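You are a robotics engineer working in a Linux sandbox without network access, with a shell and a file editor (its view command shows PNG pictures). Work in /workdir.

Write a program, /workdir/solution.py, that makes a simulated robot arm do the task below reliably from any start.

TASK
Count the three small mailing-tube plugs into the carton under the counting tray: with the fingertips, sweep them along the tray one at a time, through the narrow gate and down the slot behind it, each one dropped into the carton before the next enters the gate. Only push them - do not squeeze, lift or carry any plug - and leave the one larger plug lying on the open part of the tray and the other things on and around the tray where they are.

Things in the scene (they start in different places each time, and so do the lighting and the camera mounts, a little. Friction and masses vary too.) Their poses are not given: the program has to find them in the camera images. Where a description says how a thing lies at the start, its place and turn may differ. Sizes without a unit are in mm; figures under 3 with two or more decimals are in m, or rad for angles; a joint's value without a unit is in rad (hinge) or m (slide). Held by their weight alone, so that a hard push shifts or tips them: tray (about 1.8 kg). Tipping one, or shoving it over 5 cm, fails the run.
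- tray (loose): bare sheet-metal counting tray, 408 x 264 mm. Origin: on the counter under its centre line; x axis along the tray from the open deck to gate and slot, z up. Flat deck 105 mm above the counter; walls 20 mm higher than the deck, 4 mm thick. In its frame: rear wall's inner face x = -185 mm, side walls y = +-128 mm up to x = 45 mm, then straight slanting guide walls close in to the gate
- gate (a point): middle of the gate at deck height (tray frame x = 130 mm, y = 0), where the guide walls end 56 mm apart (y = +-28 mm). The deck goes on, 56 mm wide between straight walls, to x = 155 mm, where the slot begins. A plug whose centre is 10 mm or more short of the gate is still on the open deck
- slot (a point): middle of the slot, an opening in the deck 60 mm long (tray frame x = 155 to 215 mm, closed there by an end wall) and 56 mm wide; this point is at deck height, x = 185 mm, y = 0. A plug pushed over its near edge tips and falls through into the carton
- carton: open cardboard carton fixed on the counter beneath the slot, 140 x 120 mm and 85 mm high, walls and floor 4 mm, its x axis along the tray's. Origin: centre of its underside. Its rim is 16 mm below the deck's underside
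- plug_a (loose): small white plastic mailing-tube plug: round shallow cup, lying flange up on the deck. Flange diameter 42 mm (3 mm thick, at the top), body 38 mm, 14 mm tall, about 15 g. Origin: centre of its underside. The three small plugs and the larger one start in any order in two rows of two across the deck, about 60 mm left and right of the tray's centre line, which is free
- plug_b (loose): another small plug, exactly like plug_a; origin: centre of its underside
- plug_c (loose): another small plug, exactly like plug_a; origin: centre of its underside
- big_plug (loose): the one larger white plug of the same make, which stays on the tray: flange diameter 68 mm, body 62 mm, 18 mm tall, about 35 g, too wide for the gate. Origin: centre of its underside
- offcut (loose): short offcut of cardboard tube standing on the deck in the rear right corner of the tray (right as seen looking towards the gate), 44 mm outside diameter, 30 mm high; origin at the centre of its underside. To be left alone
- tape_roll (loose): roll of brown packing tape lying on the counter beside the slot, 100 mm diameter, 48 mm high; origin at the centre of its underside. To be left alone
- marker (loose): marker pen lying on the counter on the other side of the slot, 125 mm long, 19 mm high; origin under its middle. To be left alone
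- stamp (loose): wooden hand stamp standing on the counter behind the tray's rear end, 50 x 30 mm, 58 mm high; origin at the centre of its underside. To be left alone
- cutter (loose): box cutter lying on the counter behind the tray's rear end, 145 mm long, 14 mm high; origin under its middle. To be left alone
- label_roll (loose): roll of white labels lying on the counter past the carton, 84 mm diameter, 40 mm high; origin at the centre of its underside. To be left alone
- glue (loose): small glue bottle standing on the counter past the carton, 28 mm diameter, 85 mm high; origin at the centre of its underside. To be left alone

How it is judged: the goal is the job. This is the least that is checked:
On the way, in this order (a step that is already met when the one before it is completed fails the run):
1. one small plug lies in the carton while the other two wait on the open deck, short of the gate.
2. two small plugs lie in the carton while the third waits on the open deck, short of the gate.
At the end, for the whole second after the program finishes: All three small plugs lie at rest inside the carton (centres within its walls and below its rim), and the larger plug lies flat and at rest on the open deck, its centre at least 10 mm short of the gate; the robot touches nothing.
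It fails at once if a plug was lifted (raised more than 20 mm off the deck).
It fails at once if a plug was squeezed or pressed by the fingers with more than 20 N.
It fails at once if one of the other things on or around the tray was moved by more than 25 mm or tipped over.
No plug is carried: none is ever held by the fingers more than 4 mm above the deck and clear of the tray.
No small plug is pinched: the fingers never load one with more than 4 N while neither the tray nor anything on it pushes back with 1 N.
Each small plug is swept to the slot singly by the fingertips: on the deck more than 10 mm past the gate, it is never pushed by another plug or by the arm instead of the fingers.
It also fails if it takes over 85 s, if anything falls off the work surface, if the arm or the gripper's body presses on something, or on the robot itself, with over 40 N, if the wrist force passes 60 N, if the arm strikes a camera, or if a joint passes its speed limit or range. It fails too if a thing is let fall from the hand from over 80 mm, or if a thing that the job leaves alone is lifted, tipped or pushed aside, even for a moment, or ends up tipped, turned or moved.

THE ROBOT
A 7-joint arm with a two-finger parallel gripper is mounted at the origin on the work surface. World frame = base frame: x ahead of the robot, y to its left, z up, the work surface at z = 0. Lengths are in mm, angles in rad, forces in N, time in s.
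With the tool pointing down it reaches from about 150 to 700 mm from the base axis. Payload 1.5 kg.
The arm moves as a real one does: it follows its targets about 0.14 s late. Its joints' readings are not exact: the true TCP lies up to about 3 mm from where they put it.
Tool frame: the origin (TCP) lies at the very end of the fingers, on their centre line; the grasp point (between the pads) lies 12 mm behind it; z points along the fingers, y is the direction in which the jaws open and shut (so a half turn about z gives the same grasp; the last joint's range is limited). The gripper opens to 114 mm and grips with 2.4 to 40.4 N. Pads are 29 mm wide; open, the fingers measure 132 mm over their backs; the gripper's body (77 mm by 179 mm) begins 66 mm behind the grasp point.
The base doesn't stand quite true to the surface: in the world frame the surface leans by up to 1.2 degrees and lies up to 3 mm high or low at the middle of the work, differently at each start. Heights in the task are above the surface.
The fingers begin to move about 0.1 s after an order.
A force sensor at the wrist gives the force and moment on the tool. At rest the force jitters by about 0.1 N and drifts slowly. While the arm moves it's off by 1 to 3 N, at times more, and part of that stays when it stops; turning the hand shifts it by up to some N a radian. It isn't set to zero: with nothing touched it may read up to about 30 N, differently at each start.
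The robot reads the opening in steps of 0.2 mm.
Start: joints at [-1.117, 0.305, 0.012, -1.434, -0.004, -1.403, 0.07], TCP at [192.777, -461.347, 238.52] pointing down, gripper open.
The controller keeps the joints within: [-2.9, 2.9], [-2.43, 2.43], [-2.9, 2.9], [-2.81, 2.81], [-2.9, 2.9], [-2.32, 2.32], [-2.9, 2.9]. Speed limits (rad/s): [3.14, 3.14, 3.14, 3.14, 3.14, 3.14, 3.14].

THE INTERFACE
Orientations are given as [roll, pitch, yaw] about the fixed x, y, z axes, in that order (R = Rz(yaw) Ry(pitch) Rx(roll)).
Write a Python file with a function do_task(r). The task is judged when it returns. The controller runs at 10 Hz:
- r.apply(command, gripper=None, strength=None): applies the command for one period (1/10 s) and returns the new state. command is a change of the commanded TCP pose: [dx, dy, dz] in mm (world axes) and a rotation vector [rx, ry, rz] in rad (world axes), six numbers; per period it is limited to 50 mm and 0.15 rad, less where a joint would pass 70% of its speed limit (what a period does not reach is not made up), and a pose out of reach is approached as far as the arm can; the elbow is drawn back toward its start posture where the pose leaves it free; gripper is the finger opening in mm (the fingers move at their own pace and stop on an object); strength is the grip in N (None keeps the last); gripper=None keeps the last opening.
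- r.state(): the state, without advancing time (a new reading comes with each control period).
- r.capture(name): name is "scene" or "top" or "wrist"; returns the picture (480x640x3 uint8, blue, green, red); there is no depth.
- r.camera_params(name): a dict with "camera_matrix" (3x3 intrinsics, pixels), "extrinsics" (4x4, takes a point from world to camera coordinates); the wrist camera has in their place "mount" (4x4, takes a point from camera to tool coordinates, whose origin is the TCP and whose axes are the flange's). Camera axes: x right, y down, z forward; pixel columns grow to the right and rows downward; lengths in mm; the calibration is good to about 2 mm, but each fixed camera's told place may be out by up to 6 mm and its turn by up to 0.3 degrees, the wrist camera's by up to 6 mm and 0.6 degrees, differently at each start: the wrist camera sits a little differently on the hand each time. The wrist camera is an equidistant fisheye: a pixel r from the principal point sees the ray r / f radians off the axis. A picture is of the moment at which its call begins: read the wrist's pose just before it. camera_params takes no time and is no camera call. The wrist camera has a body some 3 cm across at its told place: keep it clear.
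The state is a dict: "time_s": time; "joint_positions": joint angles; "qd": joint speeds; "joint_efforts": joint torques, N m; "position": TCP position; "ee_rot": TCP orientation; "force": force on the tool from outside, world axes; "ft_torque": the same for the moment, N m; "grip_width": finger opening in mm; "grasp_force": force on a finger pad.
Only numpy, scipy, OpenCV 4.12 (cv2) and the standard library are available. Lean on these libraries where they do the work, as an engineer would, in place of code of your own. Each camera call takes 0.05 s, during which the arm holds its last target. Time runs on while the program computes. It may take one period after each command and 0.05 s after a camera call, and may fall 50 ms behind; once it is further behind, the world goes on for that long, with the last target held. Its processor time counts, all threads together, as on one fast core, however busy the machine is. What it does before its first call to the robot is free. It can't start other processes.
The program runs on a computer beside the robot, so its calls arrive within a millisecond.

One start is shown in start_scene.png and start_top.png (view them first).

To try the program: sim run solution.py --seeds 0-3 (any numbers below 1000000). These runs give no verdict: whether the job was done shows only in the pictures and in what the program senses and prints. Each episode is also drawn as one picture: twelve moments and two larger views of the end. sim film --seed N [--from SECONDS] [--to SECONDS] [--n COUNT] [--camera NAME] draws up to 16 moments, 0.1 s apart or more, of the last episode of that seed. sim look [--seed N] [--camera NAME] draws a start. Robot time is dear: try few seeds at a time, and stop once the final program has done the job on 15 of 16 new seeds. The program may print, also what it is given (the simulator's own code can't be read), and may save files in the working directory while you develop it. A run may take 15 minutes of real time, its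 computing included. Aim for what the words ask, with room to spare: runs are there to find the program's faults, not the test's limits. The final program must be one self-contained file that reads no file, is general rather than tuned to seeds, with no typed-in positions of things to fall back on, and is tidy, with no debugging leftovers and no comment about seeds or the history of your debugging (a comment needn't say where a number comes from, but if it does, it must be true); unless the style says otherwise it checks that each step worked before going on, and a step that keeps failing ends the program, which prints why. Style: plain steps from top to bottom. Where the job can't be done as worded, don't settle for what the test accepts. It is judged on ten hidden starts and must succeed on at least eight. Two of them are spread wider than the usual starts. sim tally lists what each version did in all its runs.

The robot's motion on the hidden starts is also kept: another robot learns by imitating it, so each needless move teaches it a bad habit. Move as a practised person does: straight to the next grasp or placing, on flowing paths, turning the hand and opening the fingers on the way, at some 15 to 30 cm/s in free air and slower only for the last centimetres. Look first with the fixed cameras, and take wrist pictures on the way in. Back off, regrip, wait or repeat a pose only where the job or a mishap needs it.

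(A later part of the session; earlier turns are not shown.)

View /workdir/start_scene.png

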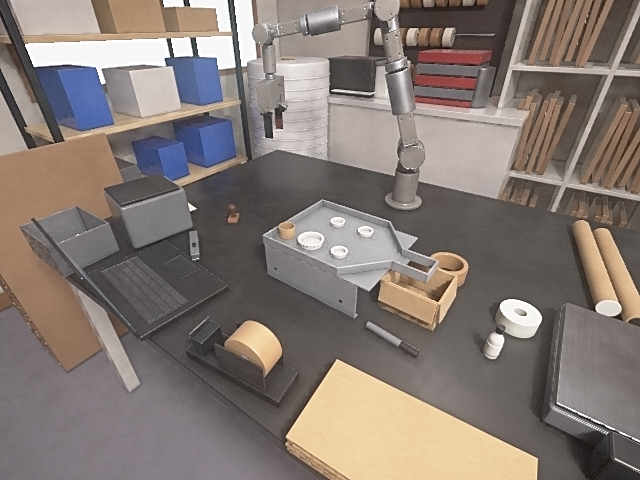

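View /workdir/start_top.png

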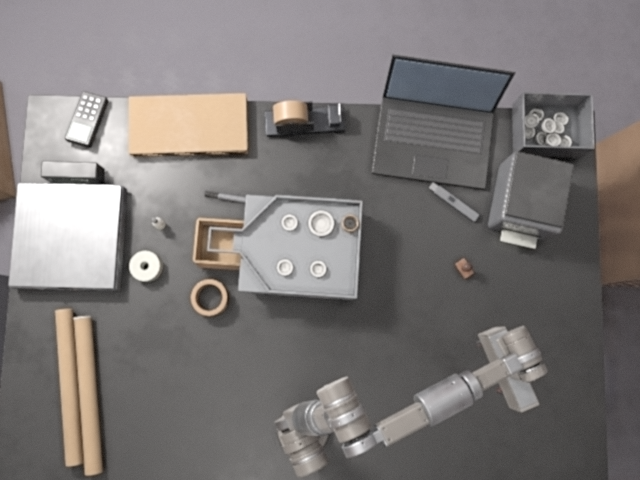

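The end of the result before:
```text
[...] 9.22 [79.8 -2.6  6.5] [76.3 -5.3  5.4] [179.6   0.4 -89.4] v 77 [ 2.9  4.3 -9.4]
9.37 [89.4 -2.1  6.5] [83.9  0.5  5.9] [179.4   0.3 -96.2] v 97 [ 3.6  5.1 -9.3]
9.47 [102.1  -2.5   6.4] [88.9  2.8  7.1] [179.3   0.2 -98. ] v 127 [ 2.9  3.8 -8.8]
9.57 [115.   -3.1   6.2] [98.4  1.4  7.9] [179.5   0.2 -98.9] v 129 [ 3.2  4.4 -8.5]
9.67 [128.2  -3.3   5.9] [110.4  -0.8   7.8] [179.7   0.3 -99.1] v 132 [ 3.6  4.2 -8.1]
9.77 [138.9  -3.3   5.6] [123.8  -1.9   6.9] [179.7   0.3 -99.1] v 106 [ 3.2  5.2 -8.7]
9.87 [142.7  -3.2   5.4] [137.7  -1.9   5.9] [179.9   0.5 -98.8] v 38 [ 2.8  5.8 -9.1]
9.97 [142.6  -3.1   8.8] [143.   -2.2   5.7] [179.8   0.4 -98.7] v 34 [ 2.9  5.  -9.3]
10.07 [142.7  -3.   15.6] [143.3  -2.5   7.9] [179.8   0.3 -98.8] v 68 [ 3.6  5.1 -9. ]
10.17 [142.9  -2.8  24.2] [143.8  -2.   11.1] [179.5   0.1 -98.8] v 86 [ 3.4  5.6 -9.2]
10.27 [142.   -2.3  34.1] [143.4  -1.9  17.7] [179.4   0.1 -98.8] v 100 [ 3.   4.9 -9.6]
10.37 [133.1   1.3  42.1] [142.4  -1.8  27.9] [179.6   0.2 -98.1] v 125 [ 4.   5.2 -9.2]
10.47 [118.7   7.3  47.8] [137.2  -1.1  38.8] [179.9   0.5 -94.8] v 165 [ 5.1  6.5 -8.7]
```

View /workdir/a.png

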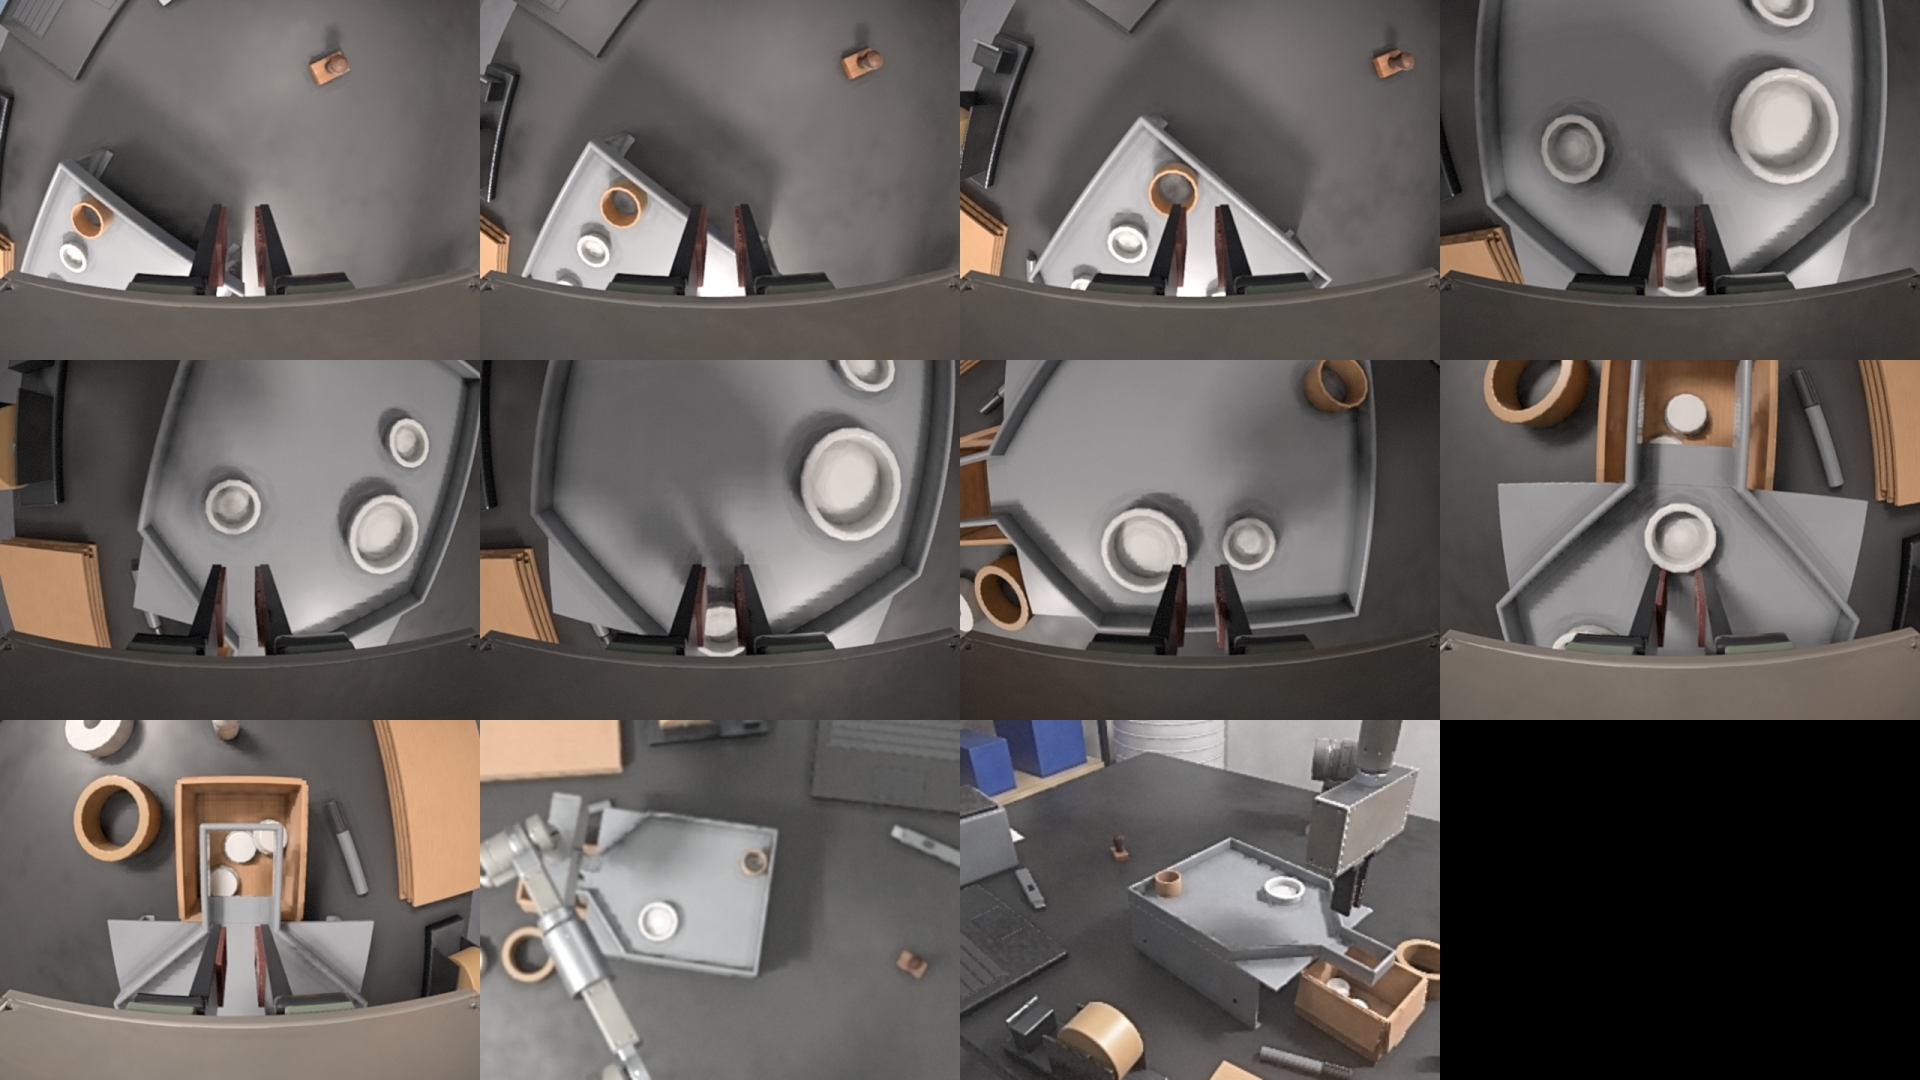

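```bash
cd /workdir; cat > dev/res.py <<'E'
import sys,pickle,numpy as np
import matplotlib;matplotlib.use('Agg');import matplotlib.pyplot as plt
E
python3 dev/res.py; cat > dev/res.py <<'E'
import sys,pickle,numpy as np
np.set_printoptions(suppress=True,precision=2,linewidth=220)
D=pickle.load(open('dev/run%s.pkl'%sys.argv[1],'rb'));L=D['log']
c=np.cumsum([c[:3] for c,_ in L],0)+[192.777,-461.347,238.52]
t=np.array([s['time_s'] for _,s in L]);m=np.array([s['position'] for _,s in L])
T=np.ravel(np.c_[t-.1+1e-6,t][1:]);C=np.stack([c[:-1],c[1:]],1).reshape(-1,3)
e=m-np.array([np.interp(t-.135,T,C[:,k]) for k in range(3)]).T
for i,(cc,s) in enumerate(L):
    a=np.arctan2(m[i,1],m[i,0]);R=np.array([[np.cos(a),np.sin(a),0],[-np.sin(a),np.cos(a),0],[0,0,1]])
    print('%.2f z%4.0f'%(t[i],m[i,2]),'v',(R@cc[:3]*10).round(),'err',(R@e[i]).round(1),'qd',s['qd'][:6],'tau',s['joint_efforts'][:4].round(1))
E
python3 dev/res.py 0
```

```text
0.67 z 234 v [-18.  43.  -1.] err [ 0.7 -1.1 -4.1] qd [ 0.   -0.01  0.01 -0.01 -0.01  0.03] tau [  1.1 -20.2  -0.8   6.5]
0.77 z 235 v [-35.  83.   0.] err [ 0.6 -1.4 -3.8] qd [ 0.11 -0.09 -0.05 -0.1  -0.09  0.03] tau [  2.  -20.6  -0.7   6.7]
0.87 z 236 v [-65. 161.  -0.] err [-0.9 -1.3 -2.5] qd [ 0.2  -0.12  0.01 -0.14 -0.01  0.06] tau [  2.  -20.    0.9   6.6]
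0.97 z 237 v [-82. 227.  -2.] err [-0.6 -1.1 -1.4] qd [ 0.31 -0.16  0.07 -0.19 -0.02  0.05] tau [  1.9 -19.3   0.9   6.6]
1.07 z 237 v [-85. 265.  -3.] err [-0.2 -0.3 -1. ] qd [ 0.4  -0.18  0.13 -0.22 -0.02  0.05] tau [  1.6 -18.8   0.8   6.6]
1.17 z 237 v [-71. 269.  -3.] err [ 0.3  1.6 -0.9] qd [ 0.49 -0.17  0.14 -0.22 -0.02  0.05] tau [  1.  -18.3   0.5   6.7]
1.27 z 237 v [-55. 269.  -4.] err [ 0.5  3.6 -0.7] qd [ 0.46 -0.14  0.16 -0.18  0.04  0.04] tau [  0.2 -17.5   0.    6.6]
1.37 z 237 v [-40. 269.  -5.] err [ 0.4  3.  -0.6] qd [ 0.46 -0.11  0.16 -0.14 -0.03  0.01] tau [  1.  -17.3   0.7   6.6]
1.47 z 236 v [-23. 272.  -6.] err [-0.1  3.  -0.6] qd [ 0.45 -0.07  0.16 -0.1  -0.03 -0.  ] tau [  0.9 -17.1   0.6   6.6]
1.57 z 236 v [ -6. 273.  -7.] err [-0.5  2.9 -0.6] qd [ 0.45 -0.03  0.17 -0.06 -0.03  0.01] tau [  0.9 -16.9   0.6   6.6]
1.67 z 235 v [ 11. 273.  -8.] err [-0.6  2.8 -0.6] qd [ 0.45  0.    0.17 -0.01 -0.03  0.01] tau [  0.9 -16.6   0.6   6.6]
1.77 z 235 v [ 28. 272. -10.] err [-0.6  2.8  0.1] qd [ 0.45  0.    0.17 -0.   -0.04  0.03] tau [  0.9 -10.1   0.6   8.1]
1.87 z 234 v [ 44. 270. -14.] err [-2.1  2.7  0.1] qd [ 0.44  0.07  0.17  0.04 -0.05 -0.04] tau [ 0.8 -9.2  0.7 10.6]
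1.97 z 233 v [ 61. 268. -16.] err [-3.7  2.4 -0.1] qd [ 0.44  0.12  0.17  0.11 -0.06  0.03] tau [ 0.9 -9.1  0.8 10.7]
2.07 z 231 v [ 78. 264. -19.] err [-3.1  2.5  0.1] qd [ 0.44  0.16  0.16  0.16 -0.06 -0.  ] tau [ 0.8 -9.6  0.7 10.5]
2.17 z 230 v [ 91. 259. -23.] err [-3.   2.5  0.1] qd [ 0.43  0.2   0.15  0.2  -0.07 -0.02] tau [  0.9 -10.    0.7  10.5]
2.27 z 227 v [104. 254. -28.] err [-3.   2.5  0.2] qd [ 0.43  0.23  0.14  0.24 -0.08 -0.02] tau [  0.9 -10.5   0.7  10.5]
2.42 z 224 v [119. 247. -34.] err [-3.7  0.6  0.6] qd [ 0.28  0.19  0.04  0.22 -0.14 -0.2 ] tau [  0.8 -10.2   0.8  10.6]
2.52 z 222 v [112. 237. -36.] err [-2.8 -1.6  0.3] qd [ 0.33  0.27  0.01  0.29 -0.08  0.02] tau [  2.7 -11.7   1.7  10.3]
2.62 z 218 v [125. 237. -47.] err [-3.3 -3.2  0.4] qd [ 0.43  0.3   0.1   0.32 -0.11 -0.05] tau [  1.  -12.2   0.8  10.5]
2.77 z 213 v [144. 229. -61.] err [-3.1  2.2  0.8] qd [ 0.28  0.24  0.04  0.27 -0.19 -0.18] tau [ -1.4 -11.7  -0.6  10.6]
2.87 z 208 v [139. 215. -77.] err [-2.1 -2.   0.3] qd [ 0.22  0.34  0.07  0.34 -0.04  0.03] tau [  1.1 -13.1   1.1  10.3]
2.97 z 201 v [ 143.  209. -105.] err [-2.7 -5.1  0.3] qd [ 0.39  0.37  0.09  0.34 -0.11  0.  ] tau [  1.5 -13.8   1.1  10.2]
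3.12 z 189 v [ 142.  184. -149.] err [-3.3  1.7  1. ] qd [ 0.27  0.27  0.03  0.24 -0.18 -0.07] tau [ -2.  -13.4  -0.8  10.3]
3.22 z 177 v [  88.  105. -178.] err [-1.7 -1.5 -0.3] qd [ 0.19  0.34  0.04  0.15 -0.19  0.23] tau [  1.1 -15.4  -0.   10.1]
3.32 z 161 v [  24.   34. -151.] err [-1.3 -2.7  0.2] qd [ 0.22  0.27 -0.04 -0.01 -0.    0.2 ] tau [  0.9 -17.6  -0.9  10. ]
3.42 z 147 v [  -2.    6. -104.] err [-0.8  3.5  2. ] qd [ 0.14  0.16 -0.06 -0.07 -0.03  0.38] tau [ -1.9 -17.3  -2.8   6.8]
3.52 z 135 v [ -3.  -5. -84.] err [0.8 1.6 2.3] qd [ 0.05  0.1  -0.13 -0.13  0.02  0.12] tau [  0.9 -17.2  -0.9   6.5]
3.62 z 125 v [ -6.   0. -67.] err [-0.4 -0.4  1.4] qd [ 0.04  0.07 -0.11 -0.12  0.03  0.23] tau [  1.  -17.6  -0.8   6.5]
3.72 z 118 v [-30.  39. -26.] err [ 0.7 -0.5  1.1] qd [ 0.05  0.02 -0.09 -0.13  0.05  0.21] tau [  1.1 -18.1  -0.9   6.6]
3.82 z 113 v [-74.  84.  -0.] err [ 0.3 -1.8  0. ] qd [ 0.08  0.   -0.11 -0.18  0.06  0.15] tau [  1.1 -26.3  -0.9   5.8]
3.92 z 108 v [-81.  98.   2.] err [-1.9 -5.6 -3.5] qd [ 0.2  -0.13 -0.13 -0.24  0.09  0.05] tau [  3.  -28.5  -0.1   6.4]
4.02 z 108 v [-72. 104.   7.] err [-2.  -3.  -3.6] qd [ 0.25 -0.15 -0.09 -0.24  0.12  0.13] tau [  1.1 -26.7  -0.9   6.3]
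4.12 z 109 v [-66. 101.   6.] err [-0.7  0.8 -3.5] qd [ 0.32 -0.15 -0.16 -0.23  0.12  0.15] tau [  1.  -26.2  -1.    6.2]
4.22 z 109 v [-62.  96.   5.] err [ 0.3  3.3 -3.4] qd [ 0.26 -0.14 -0.18 -0.21  0.1   0.09] tau [  0.2 -25.8  -1.8   6.1]
4.32 z 110 v [-57.  93.   4.] err [-0.1  2.3 -3.3] qd [ 0.27 -0.12 -0.18 -0.19  0.1   0.09] tau [  0.9 -25.4  -1.3   6.2]
4.42 z 111 v [-49.  97.   3.] err [-0.   2.5 -3.2] qd [ 0.28 -0.1  -0.17 -0.16  0.1   0.07] tau [  0.8 -25.1  -1.5   6.2]
4.52 z 111 v [-42.  99.   3.] err [-0.   2.4 -3.2] qd [ 0.28 -0.08 -0.17 -0.13  0.1   0.06] tau [  0.8 -24.8  -1.5   6.2]
4.62 z 111 v [-33. 102.   2.] err [-0.   2.4 -3.1] qd [ 0.29 -0.07 -0.17 -0.1   0.09  0.05] tau [  0.8 -24.6  -1.6   6.2]
4.72 z 112 v [-24. 106.   2.] err [-0.   2.4 -3.1] qd [ 0.29 -0.05 -0.15 -0.07  0.08  0.03] tau [  0.8 -24.4  -1.7   6.2]
4.82 z 112 v [-13. 109.   2.] err [-0.2  2.4 -3.1] qd [ 0.29 -0.03 -0.14 -0.04  0.08  0.01] tau [  0.8 -24.3  -1.7   6.2]
4.92 z 112 v [ -2. 113.   1.] err [-0.5  2.4 -3. ] qd [ 0.28 -0.01 -0.12 -0.01  0.06 -0.01] tau [  0.9 -24.2  -1.8   6.2]
5.02 z 112 v [ 10. 117.   1.] err [-1.   2.3 -3. ] qd [ 0.27 -0.   -0.1   0.    0.05  0.  ] tau [  0.9 -22.1  -1.9   7.4]
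5.12 z 112 v [ 23. 119.   1.] err [-2.3  2.3 -3. ] qd [ 0.25  0.   -0.07  0.02  0.04 -0.02] tau [  0.8 -16.9  -1.9  10.2]
5.22 z 114 v [ 35. 120.   1.] err [-3.5  2.2 -1.6] qd [ 0.24  0.04 -0.04  0.1   0.01 -0.01] tau [  0.8 -14.3  -1.9  10. ]
5.32 z 115 v [ 46. 119.  -1.] err [-3.4  2.2 -1. ] qd [ 0.22  0.07 -0.01  0.13  0.01 -0.06] tau [  0.8 -14.8  -2.    9.9]
5.42 z 115 v [ 52. 117.  -2.] err [-3.4  2.2 -0.9] qd [ 0.2   0.1   0.    0.16  0.   -0.06] tau [  0.7 -15.1  -1.4  10. ]
5.52 z 115 v [ 56. 116.  -2.] err [-3.6  1.4 -0.8] qd [ 0.18  0.11  0.01  0.18 -0.03 -0.07] tau [  0.8 -15.3   0.   10.1]
5.67 z 115 v [ 60. 115.  -2.] err [-1.  -0.1 -0.3] qd [ 0.1   0.09  0.02  0.17 -0.06 -0.05] tau [  0.7 -15.6  -0.1  10. ]
5.77 z 115 v [ 52. 117.   3.] err [-1.3 -0.6 -0. ] qd [ 0.1   0.12  0.05  0.21 -0.02 -0.18] tau [  1.1 -15.9   0.2  10.1]
5.87 z 115 v [ 56. 116.   1.] err [-0.8 -2.8 -0.1] qd [ 0.15  0.13  0.05  0.23 -0.04 -0.09] tau [  1.6 -16.3   0.5  10.1]
5.97 z 115 v [ 59. 118.   0.] err [-0.4 -1.3 -0.1] qd [ 0.18  0.13  0.06  0.23 -0.03 -0.1 ] tau [  1.  -16.5   0.1  10.1]
6.07 z 115 v [48. 90.  0.] err [-0.2  0.7 -0.1] qd [ 0.19  0.12  0.05  0.21 -0.02 -0.09] tau [  1.  -16.9   0.1  10.1]
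6.17 z 115 v [16. 29. -0.] err [ 0.5  2.8 -0.3] qd [ 0.09  0.09  0.03  0.14 -0.02  0.02] tau [ -0.6 -17.5  -0.7  10.2]
6.27 z 115 v [-3. -4. 33.] err [0.2 1.3 0.1] qd [ 0.02  0.03  0.01  0.07 -0.01 -0.08] tau [  0.3 -17.7  -0.3  10.4]
6.37 z 118 v [-2. -1. 66.] err [0.1 0.5 0.2] qd [-0.    0.   -0.    0.09 -0.01 -0.12] tau [ -0.1 -20.9  -0.   10.2]
6.47 z 121 v [-1. -0. 84.] err [-0.2  0.8 -2.1] qd [-0.01 -0.    0.01  0.1   0.01 -0.16] tau [ -1.4 -27.9  -0.   10.4]
6.57 z 127 v [ -2. -13. 108.] err [-0.5  0.9 -3.3] qd [-0.02 -0.07  0.01  0.14  0.   -0.21] tau [ -1.5 -28.3  -0.1  10.7]
6.67 z 138 v [ -11. -122.  100.] err [-0.1  0.5 -2.4] qd [-0.1  -0.11  0.05  0.15  0.01 -0.22] tau [ -2.8 -27.1  -0.6  10.3]
6.77 z 149 v [ -17. -209.   65.] err [ 0.3  0.5 -1.6] qd [-0.26 -0.1   0.06  0.11 -0.03 -0.18] tau [ -3.1 -26.   -0.7  10. ]
6.87 z 157 v [ -13. -252.   36.] err [ 0.6  0.4 -1.3] qd [-0.39 -0.07  0.07  0.06 -0.04 -0.13] tau [ -2.4 -25.9  -0.3  10.1]
6.97 z 162 v [  -4. -268.   13.] err [ 0.7  0.3 -1.1] qd [-0.46 -0.03  0.08  0.05 -0.05 -0.08] tau [ -1.8 -25.9  -0.   10.2]
7.07 z 164 v [   8. -268.   -7.] err [ 0.8  0.2 -1. ] qd [-0.49  0.01  0.09  0.04 -0.05 -0.04] tau [ -1.4 -25.2   0.2  10.3]
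7.17 z 166 v [  19. -262.  -29.] err [0.6 0.  0.5] qd [-0.49  0.    0.09  0.05 -0.06 -0.01] tau [ -1.2 -18.1   0.3  10.4]
7.32 z 166 v [  32. -232.  -56.] err [-0.3 -3.9  4.1] qd [-0.36  0.04  0.05  0.04 -0.08 -0.1 ] tau [ -0.5 -15.9   1.4  10.3]
7.42 z 162 v [  29. -161.  -89.] err [-1.  -4.4  3.7] qd [-0.28  0.11  0.05  0.03  0.09  0.18] tau [ -1.  -16.6   0.1   9.9]
7.52 z 155 v [  12.  -51. -114.] err [0.8 0.7 4.3] qd [-0.23  0.12  0.03 -0.   -0.04  0.1 ] tau [ -0.9 -17.2   0.4   7.4]
7.62 z 147 v [  -2.   -2. -102.] err [ 2.2 -3.1  6.3] qd [-0.06  0.11 -0.17 -0.12 -0.04  0.3 ] tau [  0.7 -17.3  -0.1   6.1]
7.72 z 135 v [ -4.   4. -84.] err [ 1.7 -5.2  5.6] qd [ 0.01  0.1   0.01 -0.16  0.24  0.19] tau [  0.9 -17.4  -0.7   6.4]
7.82 z 124 v [ -5.  17. -64.] err [0.2 1.7 3.1] qd [ 0.13  0.08 -0.04 -0.14 -0.02  0.19] tau [  1.  -18.3  -1.4   6.7]
7.92 z 116 v [-11.  63.  -8.] err [1.  3.9 2. ] qd [ 0.03  0.04 -0.05 -0.1  -0.01  0.19] tau [  1.1 -18.7  -1.5   6.8]
8.02 z 112 v [-11. 103.   1.] err [0.7 0.1 1.3] qd [ 0.04 -0.   -0.01 -0.06 -0.    0.01] tau [  1.2 -19.6  -0.4   6.3]
8.12 z 110 v [-15. 111.   2.] err [-0.1 -4.1 -0.8] qd [ 0.11  0.    0.08 -0.07 -0.07  0.03] tau [  1.9 -25.2   0.9   6.2]
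8.22 z 108 v [-22. 119.   5.] err [ 0.4 -4.7 -2.7] qd [ 0.16 -0.05  0.05 -0.09 -0.18  0.13] tau [  1.  -26.7   0.9   5.9]
8.32 z 108 v [-34. 123.   8.] err [ 0.6 -4.5 -3.2] qd [ 0.14 -0.06  0.02 -0.11  0.08  0.04] tau [  1.5 -27.1   0.9   5.7]
8.42 z 109 v [-47. 124.   8.] err [-0.8 -3.7 -3.6] qd [ 0.17 -0.1   0.1  -0.15 -0.01  0.05] tau [  1.8 -28.1   0.8   6.4]
8.52 z 110 v [-52. 115.   7.] err [-0.2  1.5 -2.8] qd [ 0.3  -0.13 -0.02 -0.17 -0.07  0.04] tau [  1.  -27.7  -0.5   6.2]
8.62 z 112 v [-52.  90.   5.] err [ 0.1  6.5 -1.6] qd [ 0.26 -0.12 -0.11 -0.17  0.05  0.08] tau [ -0.6 -26.5  -2.6   6.2]
8.72 z 113 v [-47.  65.   2.] err [ 0.2  5.3 -1.1] qd [ 0.26 -0.1  -0.2  -0.15  0.12  0.08] tau [  0.8 -26.2  -1.6   6.3]
8.82 z 113 v [-41.  57.   1.] err [ 0.3  5.5 -1. ] qd [ 0.26 -0.08 -0.24 -0.13  0.14  0.07] tau [  0.6 -26.1  -1.8   6.3]
8.92 z 114 v [-35.  53.   1.] err [ 0.3  5.5 -1. ] qd [ 0.26 -0.06 -0.25 -0.1   0.15  0.06] tau [  0.7 -25.9  -1.8   6.3]
9.02 z 114 v [-28.  54.   1.] err [ 0.2  5.5 -1. ] qd [ 0.26 -0.04 -0.25 -0.08  0.14  0.05] tau [  0.8 -25.8  -1.9   6.3]
9.12 z 114 v [-20.  61.   1.] err [ 0.2  5.5 -1. ] qd [ 0.25 -0.02 -0.25 -0.05  0.14  0.03] tau [  0.9 -25.7  -2.    6.3]
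9.22 z 114 v [-2. 77.  1.] err [ 0.1  5.5 -0.9] qd [ 0.25  0.   -0.22 -0.01  0.12 -0.01] tau [  1.  -25.4  -2.    6.3]
9.37 z 114 v [39. 88.  1.] err [-0.9  5.1 -0.6] qd [ 0.13 -0.   -0.07 -0.    0.02 -0.  ] tau [  0.8 -19.1  -2.3   9.6]
9.47 z 116 v [ 61. 111.   1.] err [-3.3  4.9  0.7] qd [ 0.11  0.06  0.    0.13  0.   -0.03] tau [  1.1 -14.9  -1.6  10.5]
9.57 z 117 v [ 65. 112.  -1.] err [-3.   2.4  1.5] qd [ 0.13  0.12  0.03  0.21 -0.03 -0.08] tau [  1.1 -15.6   0.   10.1]
9.67 z 117 v [ 66. 115.  -2.] err [-1.8  1.   1.5] qd [ 0.13  0.15  0.06  0.24 -0.04 -0.08] tau [  1.1 -16.2  -0.   10. ]
9.77 z 116 v [53. 92. -2.] err [-1.1  0.8  1. ] qd [ 0.15  0.14  0.07  0.23 -0.04 -0.07] tau [  1.  -16.9  -0.1  10.1]
9.87 z 115 v [19. 34. -1.] err [0.1 2.9 0.3] qd [0.09 0.1  0.09 0.16 0.07 0.03] tau [ -0.9 -17.4  -1.1  10. ]
9.97 z 115 v [-1. -0. 34.] err [-0.1  2.   0.2] qd [ 0.01  0.04  0.02  0.08 -0.04 -0.08] tau [  0.3 -17.9  -0.5  10.4]
10.07 z 117 v [-1.  1. 68.] err [-0.2  0.9  0.3] qd [ 0.   -0.    0.02  0.09 -0.02 -0.13] tau [ -1.2 -20.7  -0.   10.2]
10.17 z 120 v [-0.  2. 86.] err [-0.3  1.5 -2.1] qd [-0.02 -0.    0.03  0.1  -0.01 -0.16] tau [ -1.5 -28.   -0.3  10.4]
10.27 z 127 v [-9. -6. 99.] err [-0.6  1.1 -3.5] qd [-0.03 -0.08  0.04  0.12 -0.02 -0.19] tau [ -1.3 -28.4  -0.2  10.6]
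10.37 z 137 v [-78. -57.  79.] err [-0.5  0.5 -2.8] qd [-0.08 -0.17  0.08 -0.   -0.03 -0.14] tau [ -2.  -28.   -0.5   9.9]
10.47 z 148 v [-125.  -93.   56.] err [ 1.5  0.3 -0.5] qd [-0.19 -0.27  0.13 -0.18 -0.07  0.05] tau [ -2.  -26.6  -0.4   5.9]
10.57 z 155 v [-134. -101.   33.] err [2.  0.1 0.6] qd [-0.26 -0.33  0.16 -0.37 -0.07  0.03] tau [ -1.5 -26.   -0.1   6.2]
10.67 z 160 v [-133. -103.   21.] err [ 2.4 -0.1  1. ] qd [-0.28 -0.33  0.16 -0.43 -0.06  0.09] tau [ -1.2 -25.    0.2   6.3]
10.77 z 163 v [-131. -105.   14.] err [ 2.6 -0.2  1.3] qd [-0.29 -0.32  0.15 -0.44 -0.05  0.11] tau [ -1.2 -24.3   0.3   6.4]
10.87 z 164 v [-129. -108.    8.] err [ 2.7 -0.3  1.5] qd [-0.3  -0.31  0.14 -0.43 -0.03  0.12] tau [ -1.2 -23.6   0.3   6.4]
10.97 z 166 v [-126. -110.    4.] err [ 2.7 -0.3  1.6] qd [-0.3  -0.29  0.12 -0.42 -0.02  0.12] tau [ -1.2 -22.8   0.4   6.4]
11.07 z 166 v [-123. -113.   -0.] err [ 2.8 -0.3  1.7] qd [-0.29 -0.28  0.1  -0.41 -0.01  0.12] tau [ -1.2 -22.1   0.5   6.4]
11.17 z 166 v [-121. -116.   -4.] err [ 2.8 -0.3  1.8] qd [-0.29 -0.27  0.08 -0.39  0.    0.12] tau [ -1.2 -21.4   0.5   6.3]
11.27 z 166 v [-118. -119.   -7.] err [ 2.9 -0.4  1.9] qd [-0.29 -0.25  0.06 -0.38  0.    0.12] tau [ -1.2 -20.7   0.5   6.3]
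11.37 z 166 v [-114. -122.  -11.] err [ 2.9 -0.8  2. ] qd [-0.29 -0.24  0.04 -0.36  0.02  0.12] tau [ -1.2 -20.    0.6   6.3]
11.47 z 165 v [-111. -124.  -16.] err [ 3.  -0.7  2.1] qd [-0.28 -0.23  0.02 -0.35  0.02  0.12] tau [ -1.2 -19.4   0.6   6.2]
11.57 z 163 v [-108. -127.  -22.] err [ 3.  -0.7  2.1] qd [-0.28 -0.21  0.01 -0.34  0.03  0.13] tau [ -1.2 -18.7   0.6   6.2]
11.67 z 161 v [-104. -130.  -31.] err [ 3.1 -0.7  2.1] qd [-0.28 -0.2  -0.   -0.33  0.03  0.14] tau [ -1.  -18.1   0.    6.1]
11.82 z 158 v [ -98. -133.  -45.] err [ 2.4 -0.1  2.4] qd [-0.22 -0.11 -0.01 -0.23  0.01  0.18] tau [ -1.  -17.6  -1.    6.2]
11.92 z 154 v [ -76. -107.  -68.] err [ 3.4 -1.   1.9] qd [-0.17 -0.12 -0.05 -0.3   0.04  0.15] tau [ -1.1 -16.8  -1.1   5.7]
12.02 z 149 v [-29. -38. -88.] err [2.5 1.4 1.9] qd [-0.14 -0.05 -0.08 -0.27 -0.02  0.14] tau [ -1.  -15.8  -1.    6. ]
12.12 z 141 v [ -1.  -1. -97.] err [ 2.5 -0.4  2.4] qd [-0.01  0.   -0.18 -0.2   0.02  0.27] tau [-0.4 -9.6 -0.8  6.2]
12.22 z 133 v [ -0.   2. -78.] err [ 2.2 -4.   4.2] qd [ 0.03  0.09 -0.06 -0.17  0.06  0.3 ] tau [ 1.9 -8.8 -0.4  5.9]
12.32 z 124 v [ 11.   9. -63.] err [ 1.6 -1.5  3.4] qd [ 0.07  0.11  0.01 -0.12  0.01  0.22] tau [ 1.2 -9.1 -0.9  6. ]
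12.42 z 117 v [59.  5. -9.] err [1.4 2.3 2.6] qd [ 0.06  0.13 -0.02  0.    0.1   0.06] tau [-0.2 -9.1 -2.3  6.1]
12.52 z 112 v [ 85. -12.  -1.] err [-0.2  1.6  0.3] qd [-0.01  0.15  0.    0.1  -0.02 -0.06] tau [-0.8 -9.9 -0.9  9.9]
12.62 z 110 v [100.   3.   3.] err [-2.   1.1 -0.8] qd [-0.07  0.16  0.06  0.22 -0.06 -0.04] tau [-1.  -9.9  0.7  9.5]
12.72 z 110 v [104.  14.   4.] err [-2.1  1.4 -0.9] qd [-0.07  0.18  0.1   0.25 -0.06 -0.07] tau [ -1.1 -10.2   0.6   9.4]
12.82 z 110 v [102.  21.   4.] err [-2.3  1.6 -1. ] qd [-0.06  0.18  0.11  0.27 -0.07 -0.08] tau [ -1.1 -10.6   0.6   9.4]
12.92 z 111 v [98. 27.  3.] err [-2.3  1.6 -1.1] qd [-0.05  0.18  0.12  0.27 -0.07 -0.09] tau [ -1.1 -11.    0.6   9.4]
13.02 z 111 v [93. 33.  3.] err [-2.   1.7 -1.1] qd [-0.04  0.18  0.13  0.26 -0.08 -0.08] tau [ -1.1 -11.4   0.6   9.4]
13.12 z 111 v [88. 39.  3.] err [-1.5  1.8 -1.2] qd [-0.03  0.17  0.14  0.25 -0.08 -0.07] tau [ -1.1 -11.8   0.7   9.5]
13.22 z 112 v [83. 45.  2.] err [-1.   1.9 -1.2] qd [-0.02  0.16  0.14  0.24 -0.09 -0.08] tau [ -1.1 -12.2   0.7   9.5]
13.32 z 112 v [78. 51.  2.] err [-0.9  2.  -1.2] qd [-0.01  0.15  0.14  0.23 -0.09 -0.09] tau [ -1.1 -12.5   0.7   9.6]
13.42 z 112 v [73. 59.  2.] err [-0.9  2.  -1.2] qd [-0.    0.14  0.14  0.22 -0.09 -0.1 ] tau [ -0.1 -12.8   0.7   9.6]
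13.52 z 112 v [69. 68.  2.] err [-0.9  1.1 -1.2] qd [ 0.02  0.14  0.13  0.21 -0.09 -0.1 ] tau [  1.1 -13.1   0.9   9.6]
13.62 z 112 v [64. 81.  2.] err [-0.9  0.4 -1.3] qd [ 0.05  0.13  0.12  0.2  -0.08 -0.09] tau [  1.  -13.4   0.9   9.7]
13.72 z 112 v [59. 93.  2.] err [-0.9 -0.3 -1.3] qd [ 0.08  0.12  0.09  0.19 -0.08 -0.08] tau [  1.  -13.7   0.9   9.7]
13.82 z 113 v [ 53. 106.   2.] err [-1.  -1.8 -1.3] qd [ 0.12  0.11  0.06  0.18 -0.07 -0.08] tau [  0.9 -14.    0.9   9.7]
13.92 z 113 v [ 46. 118.   2.] err [-1.  -3.2 -1.4] qd [ 0.14  0.11  0.07  0.17 -0.05 -0.07] tau [  1.1 -14.2   1.1   9.7]
14.02 z 113 v [ 40. 127.   2.] err [-1.  -4.3 -1.2] qd [ 0.2   0.1   0.04  0.17 -0.09 -0.09] tau [  1.8 -14.5   1.6   9.8]
14.12 z 114 v [ 36. 131.   1.] err [-0.6 -2.7 -0.8] qd [ 0.26  0.09  0.02  0.16 -0.01 -0.06] tau [  1.  -14.6   1.    9.8]
14.22 z 114 v [ 34. 128.   1.] err [-0.2 -0.4 -0.4] qd [ 0.28  0.08  0.    0.15  0.   -0.06] tau [  1.  -14.7  -0.4   9.8]
14.32 z 115 v [ 35. 122.   0.] err [ 0.2  2.4 -0.2] qd [ 0.34  0.08 -0.06  0.14  0.   -0.06] tau [  1.  -14.9  -0.8   9.8]
14.42 z 115 v [ 40. 116.  -0.] err [ 0.7  5.8 -0.1] qd [ 0.3   0.09 -0.08  0.15  0.08 -0.02] tau [  0.3 -15.   -1.3   9.8]
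14.52 z 115 v [ 46. 110.  -0.] err [ 0.7  5.6 -0. ] qd [ 0.27  0.1  -0.1   0.17  0.02 -0.06] tau [  0.8 -15.1  -0.8   9.9]
14.67 z 115 v [ 55. 109.   0.] err [-0.2  4.8 -0.1] qd [ 0.16  0.08 -0.08  0.14 -0.02 -0.1 ] tau [  0.2 -15.1  -1.4  10.1]
14.77 z 115 v [ 56. 111.   0.] err [-1.1  1.7 -0. ] qd [ 0.2   0.11 -0.13  0.19  0.   -0.12] tau [  1.  -15.5  -0.8  10. ]
14.87 z 115 v [ 60. 115.   0.] err [-0.4 -2.6 -0. ] qd [ 0.19  0.12 -0.07  0.22  0.02 -0.03] tau [  1.3 -15.9  -0.8   9.9]
14.97 z 115 v [ 61. 121.   0.] err [-0.2 -2.4 -0. ] qd [ 0.25  0.13 -0.01  0.22  0.02 -0.08] tau [  1.  -16.1  -0.9  10. ]
15.07 z 115 v [51. 95.  0.] err [ 0.   0.  -0.1] qd [ 0.26  0.13 -0.01  0.22 -0.01 -0.07] tau [  1.  -16.5  -0.9  10. ]
15.17 z 115 v [18. 31. -0.] err [ 1.1  5.3 -0.2] qd [ 0.2   0.09  0.03  0.14 -0.04  0.07] tau [ -1.1 -16.9  -2.7  10.3]
15.27 z 115 v [-2. -7. 31.] err [0.3 3.6 0.1] qd [ 0.06  0.04 -0.1   0.09  0.02 -0.05] tau [  0.3 -17.5  -1.5  10.3]
15.37 z 117 v [-1. -4. 62.] err [0.  1.3 0.3] qd [ 0.03 -0.   -0.08  0.09  0.04 -0.11] tau [  0.7 -19.5  -1.1  10.2]
15.47 z 120 v [-0. -0. 78.] err [-0.1  0.3 -1.5] qd [ 0.02 -0.   -0.06  0.11  0.04 -0.15] tau [  0.9 -26.5  -1.1  10.3]
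15.57 z 126 v [  0.   1. 101.] err [-0.6 -0.2 -3.3] qd [ 0.03 -0.05 -0.04  0.14  0.04 -0.19] tau [  0.9 -28.1  -1.1  10.7]
15.67 z 136 v [  1.   1. 155.] err [-0.4 -0.3 -2.2] qd [ 0.03 -0.09 -0.03  0.2   0.04 -0.27] tau [  0.8 -27.7  -1.2  10.7]
15.77 z 151 v [  0.   1. 157.] err [ 0.  -0.3 -1.1] qd [ 0.02 -0.1  -0.02  0.27  0.04 -0.33] tau [  0.8 -26.5  -1.2  10.4]
15.87 z 166 v [-0.  1. 92.] err [ 0.5 -0.3 -1.3] qd [ 0.03 -0.08 -0.02  0.25  0.03 -0.29] tau [  0.8 -25.4  -1.2  10. ]
15.97 z 178 v [-1.  1. 32.] err [ 0.5 -0.3 -1.4] qd [ 0.03 -0.05 -0.03  0.16  0.03 -0.18] tau [  0.8 -25.   -1.2   9.9]
16.07 z 183 v [-1.  1.  1.] err [ 0.3 -0.2 -1.2] qd [ 0.03 -0.01 -0.04  0.06  0.03 -0.08] tau [  0.8 -25.4  -1.3  10.1]
16.17 z 185 v [-0.  1.  0.] err [ 0.  -0.1 -0.8] qd [ 0.03  0.   -0.04  0.02  0.03 -0.02] tau [  0.8 -25.8  -1.3  10.5]
16.27 z 185 v [ 0.  1. -0.] err [-0.1 -0.  -0.4] qd [ 0.03 -0.   -0.04  0.01  0.02 -0.  ] tau [  0.8 -25.2  -1.3  10.5]
Traceback (most recent call last):
  File "/workdir/dev/res.py", line 2, in <module>
    import matplotlib;matplotlib.use('Agg');import matplotlib.pyplot as plt
    ^^^^^^^^^^^^^^^^^
ModuleNotFoundError: No module named 'matplotlib'
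```

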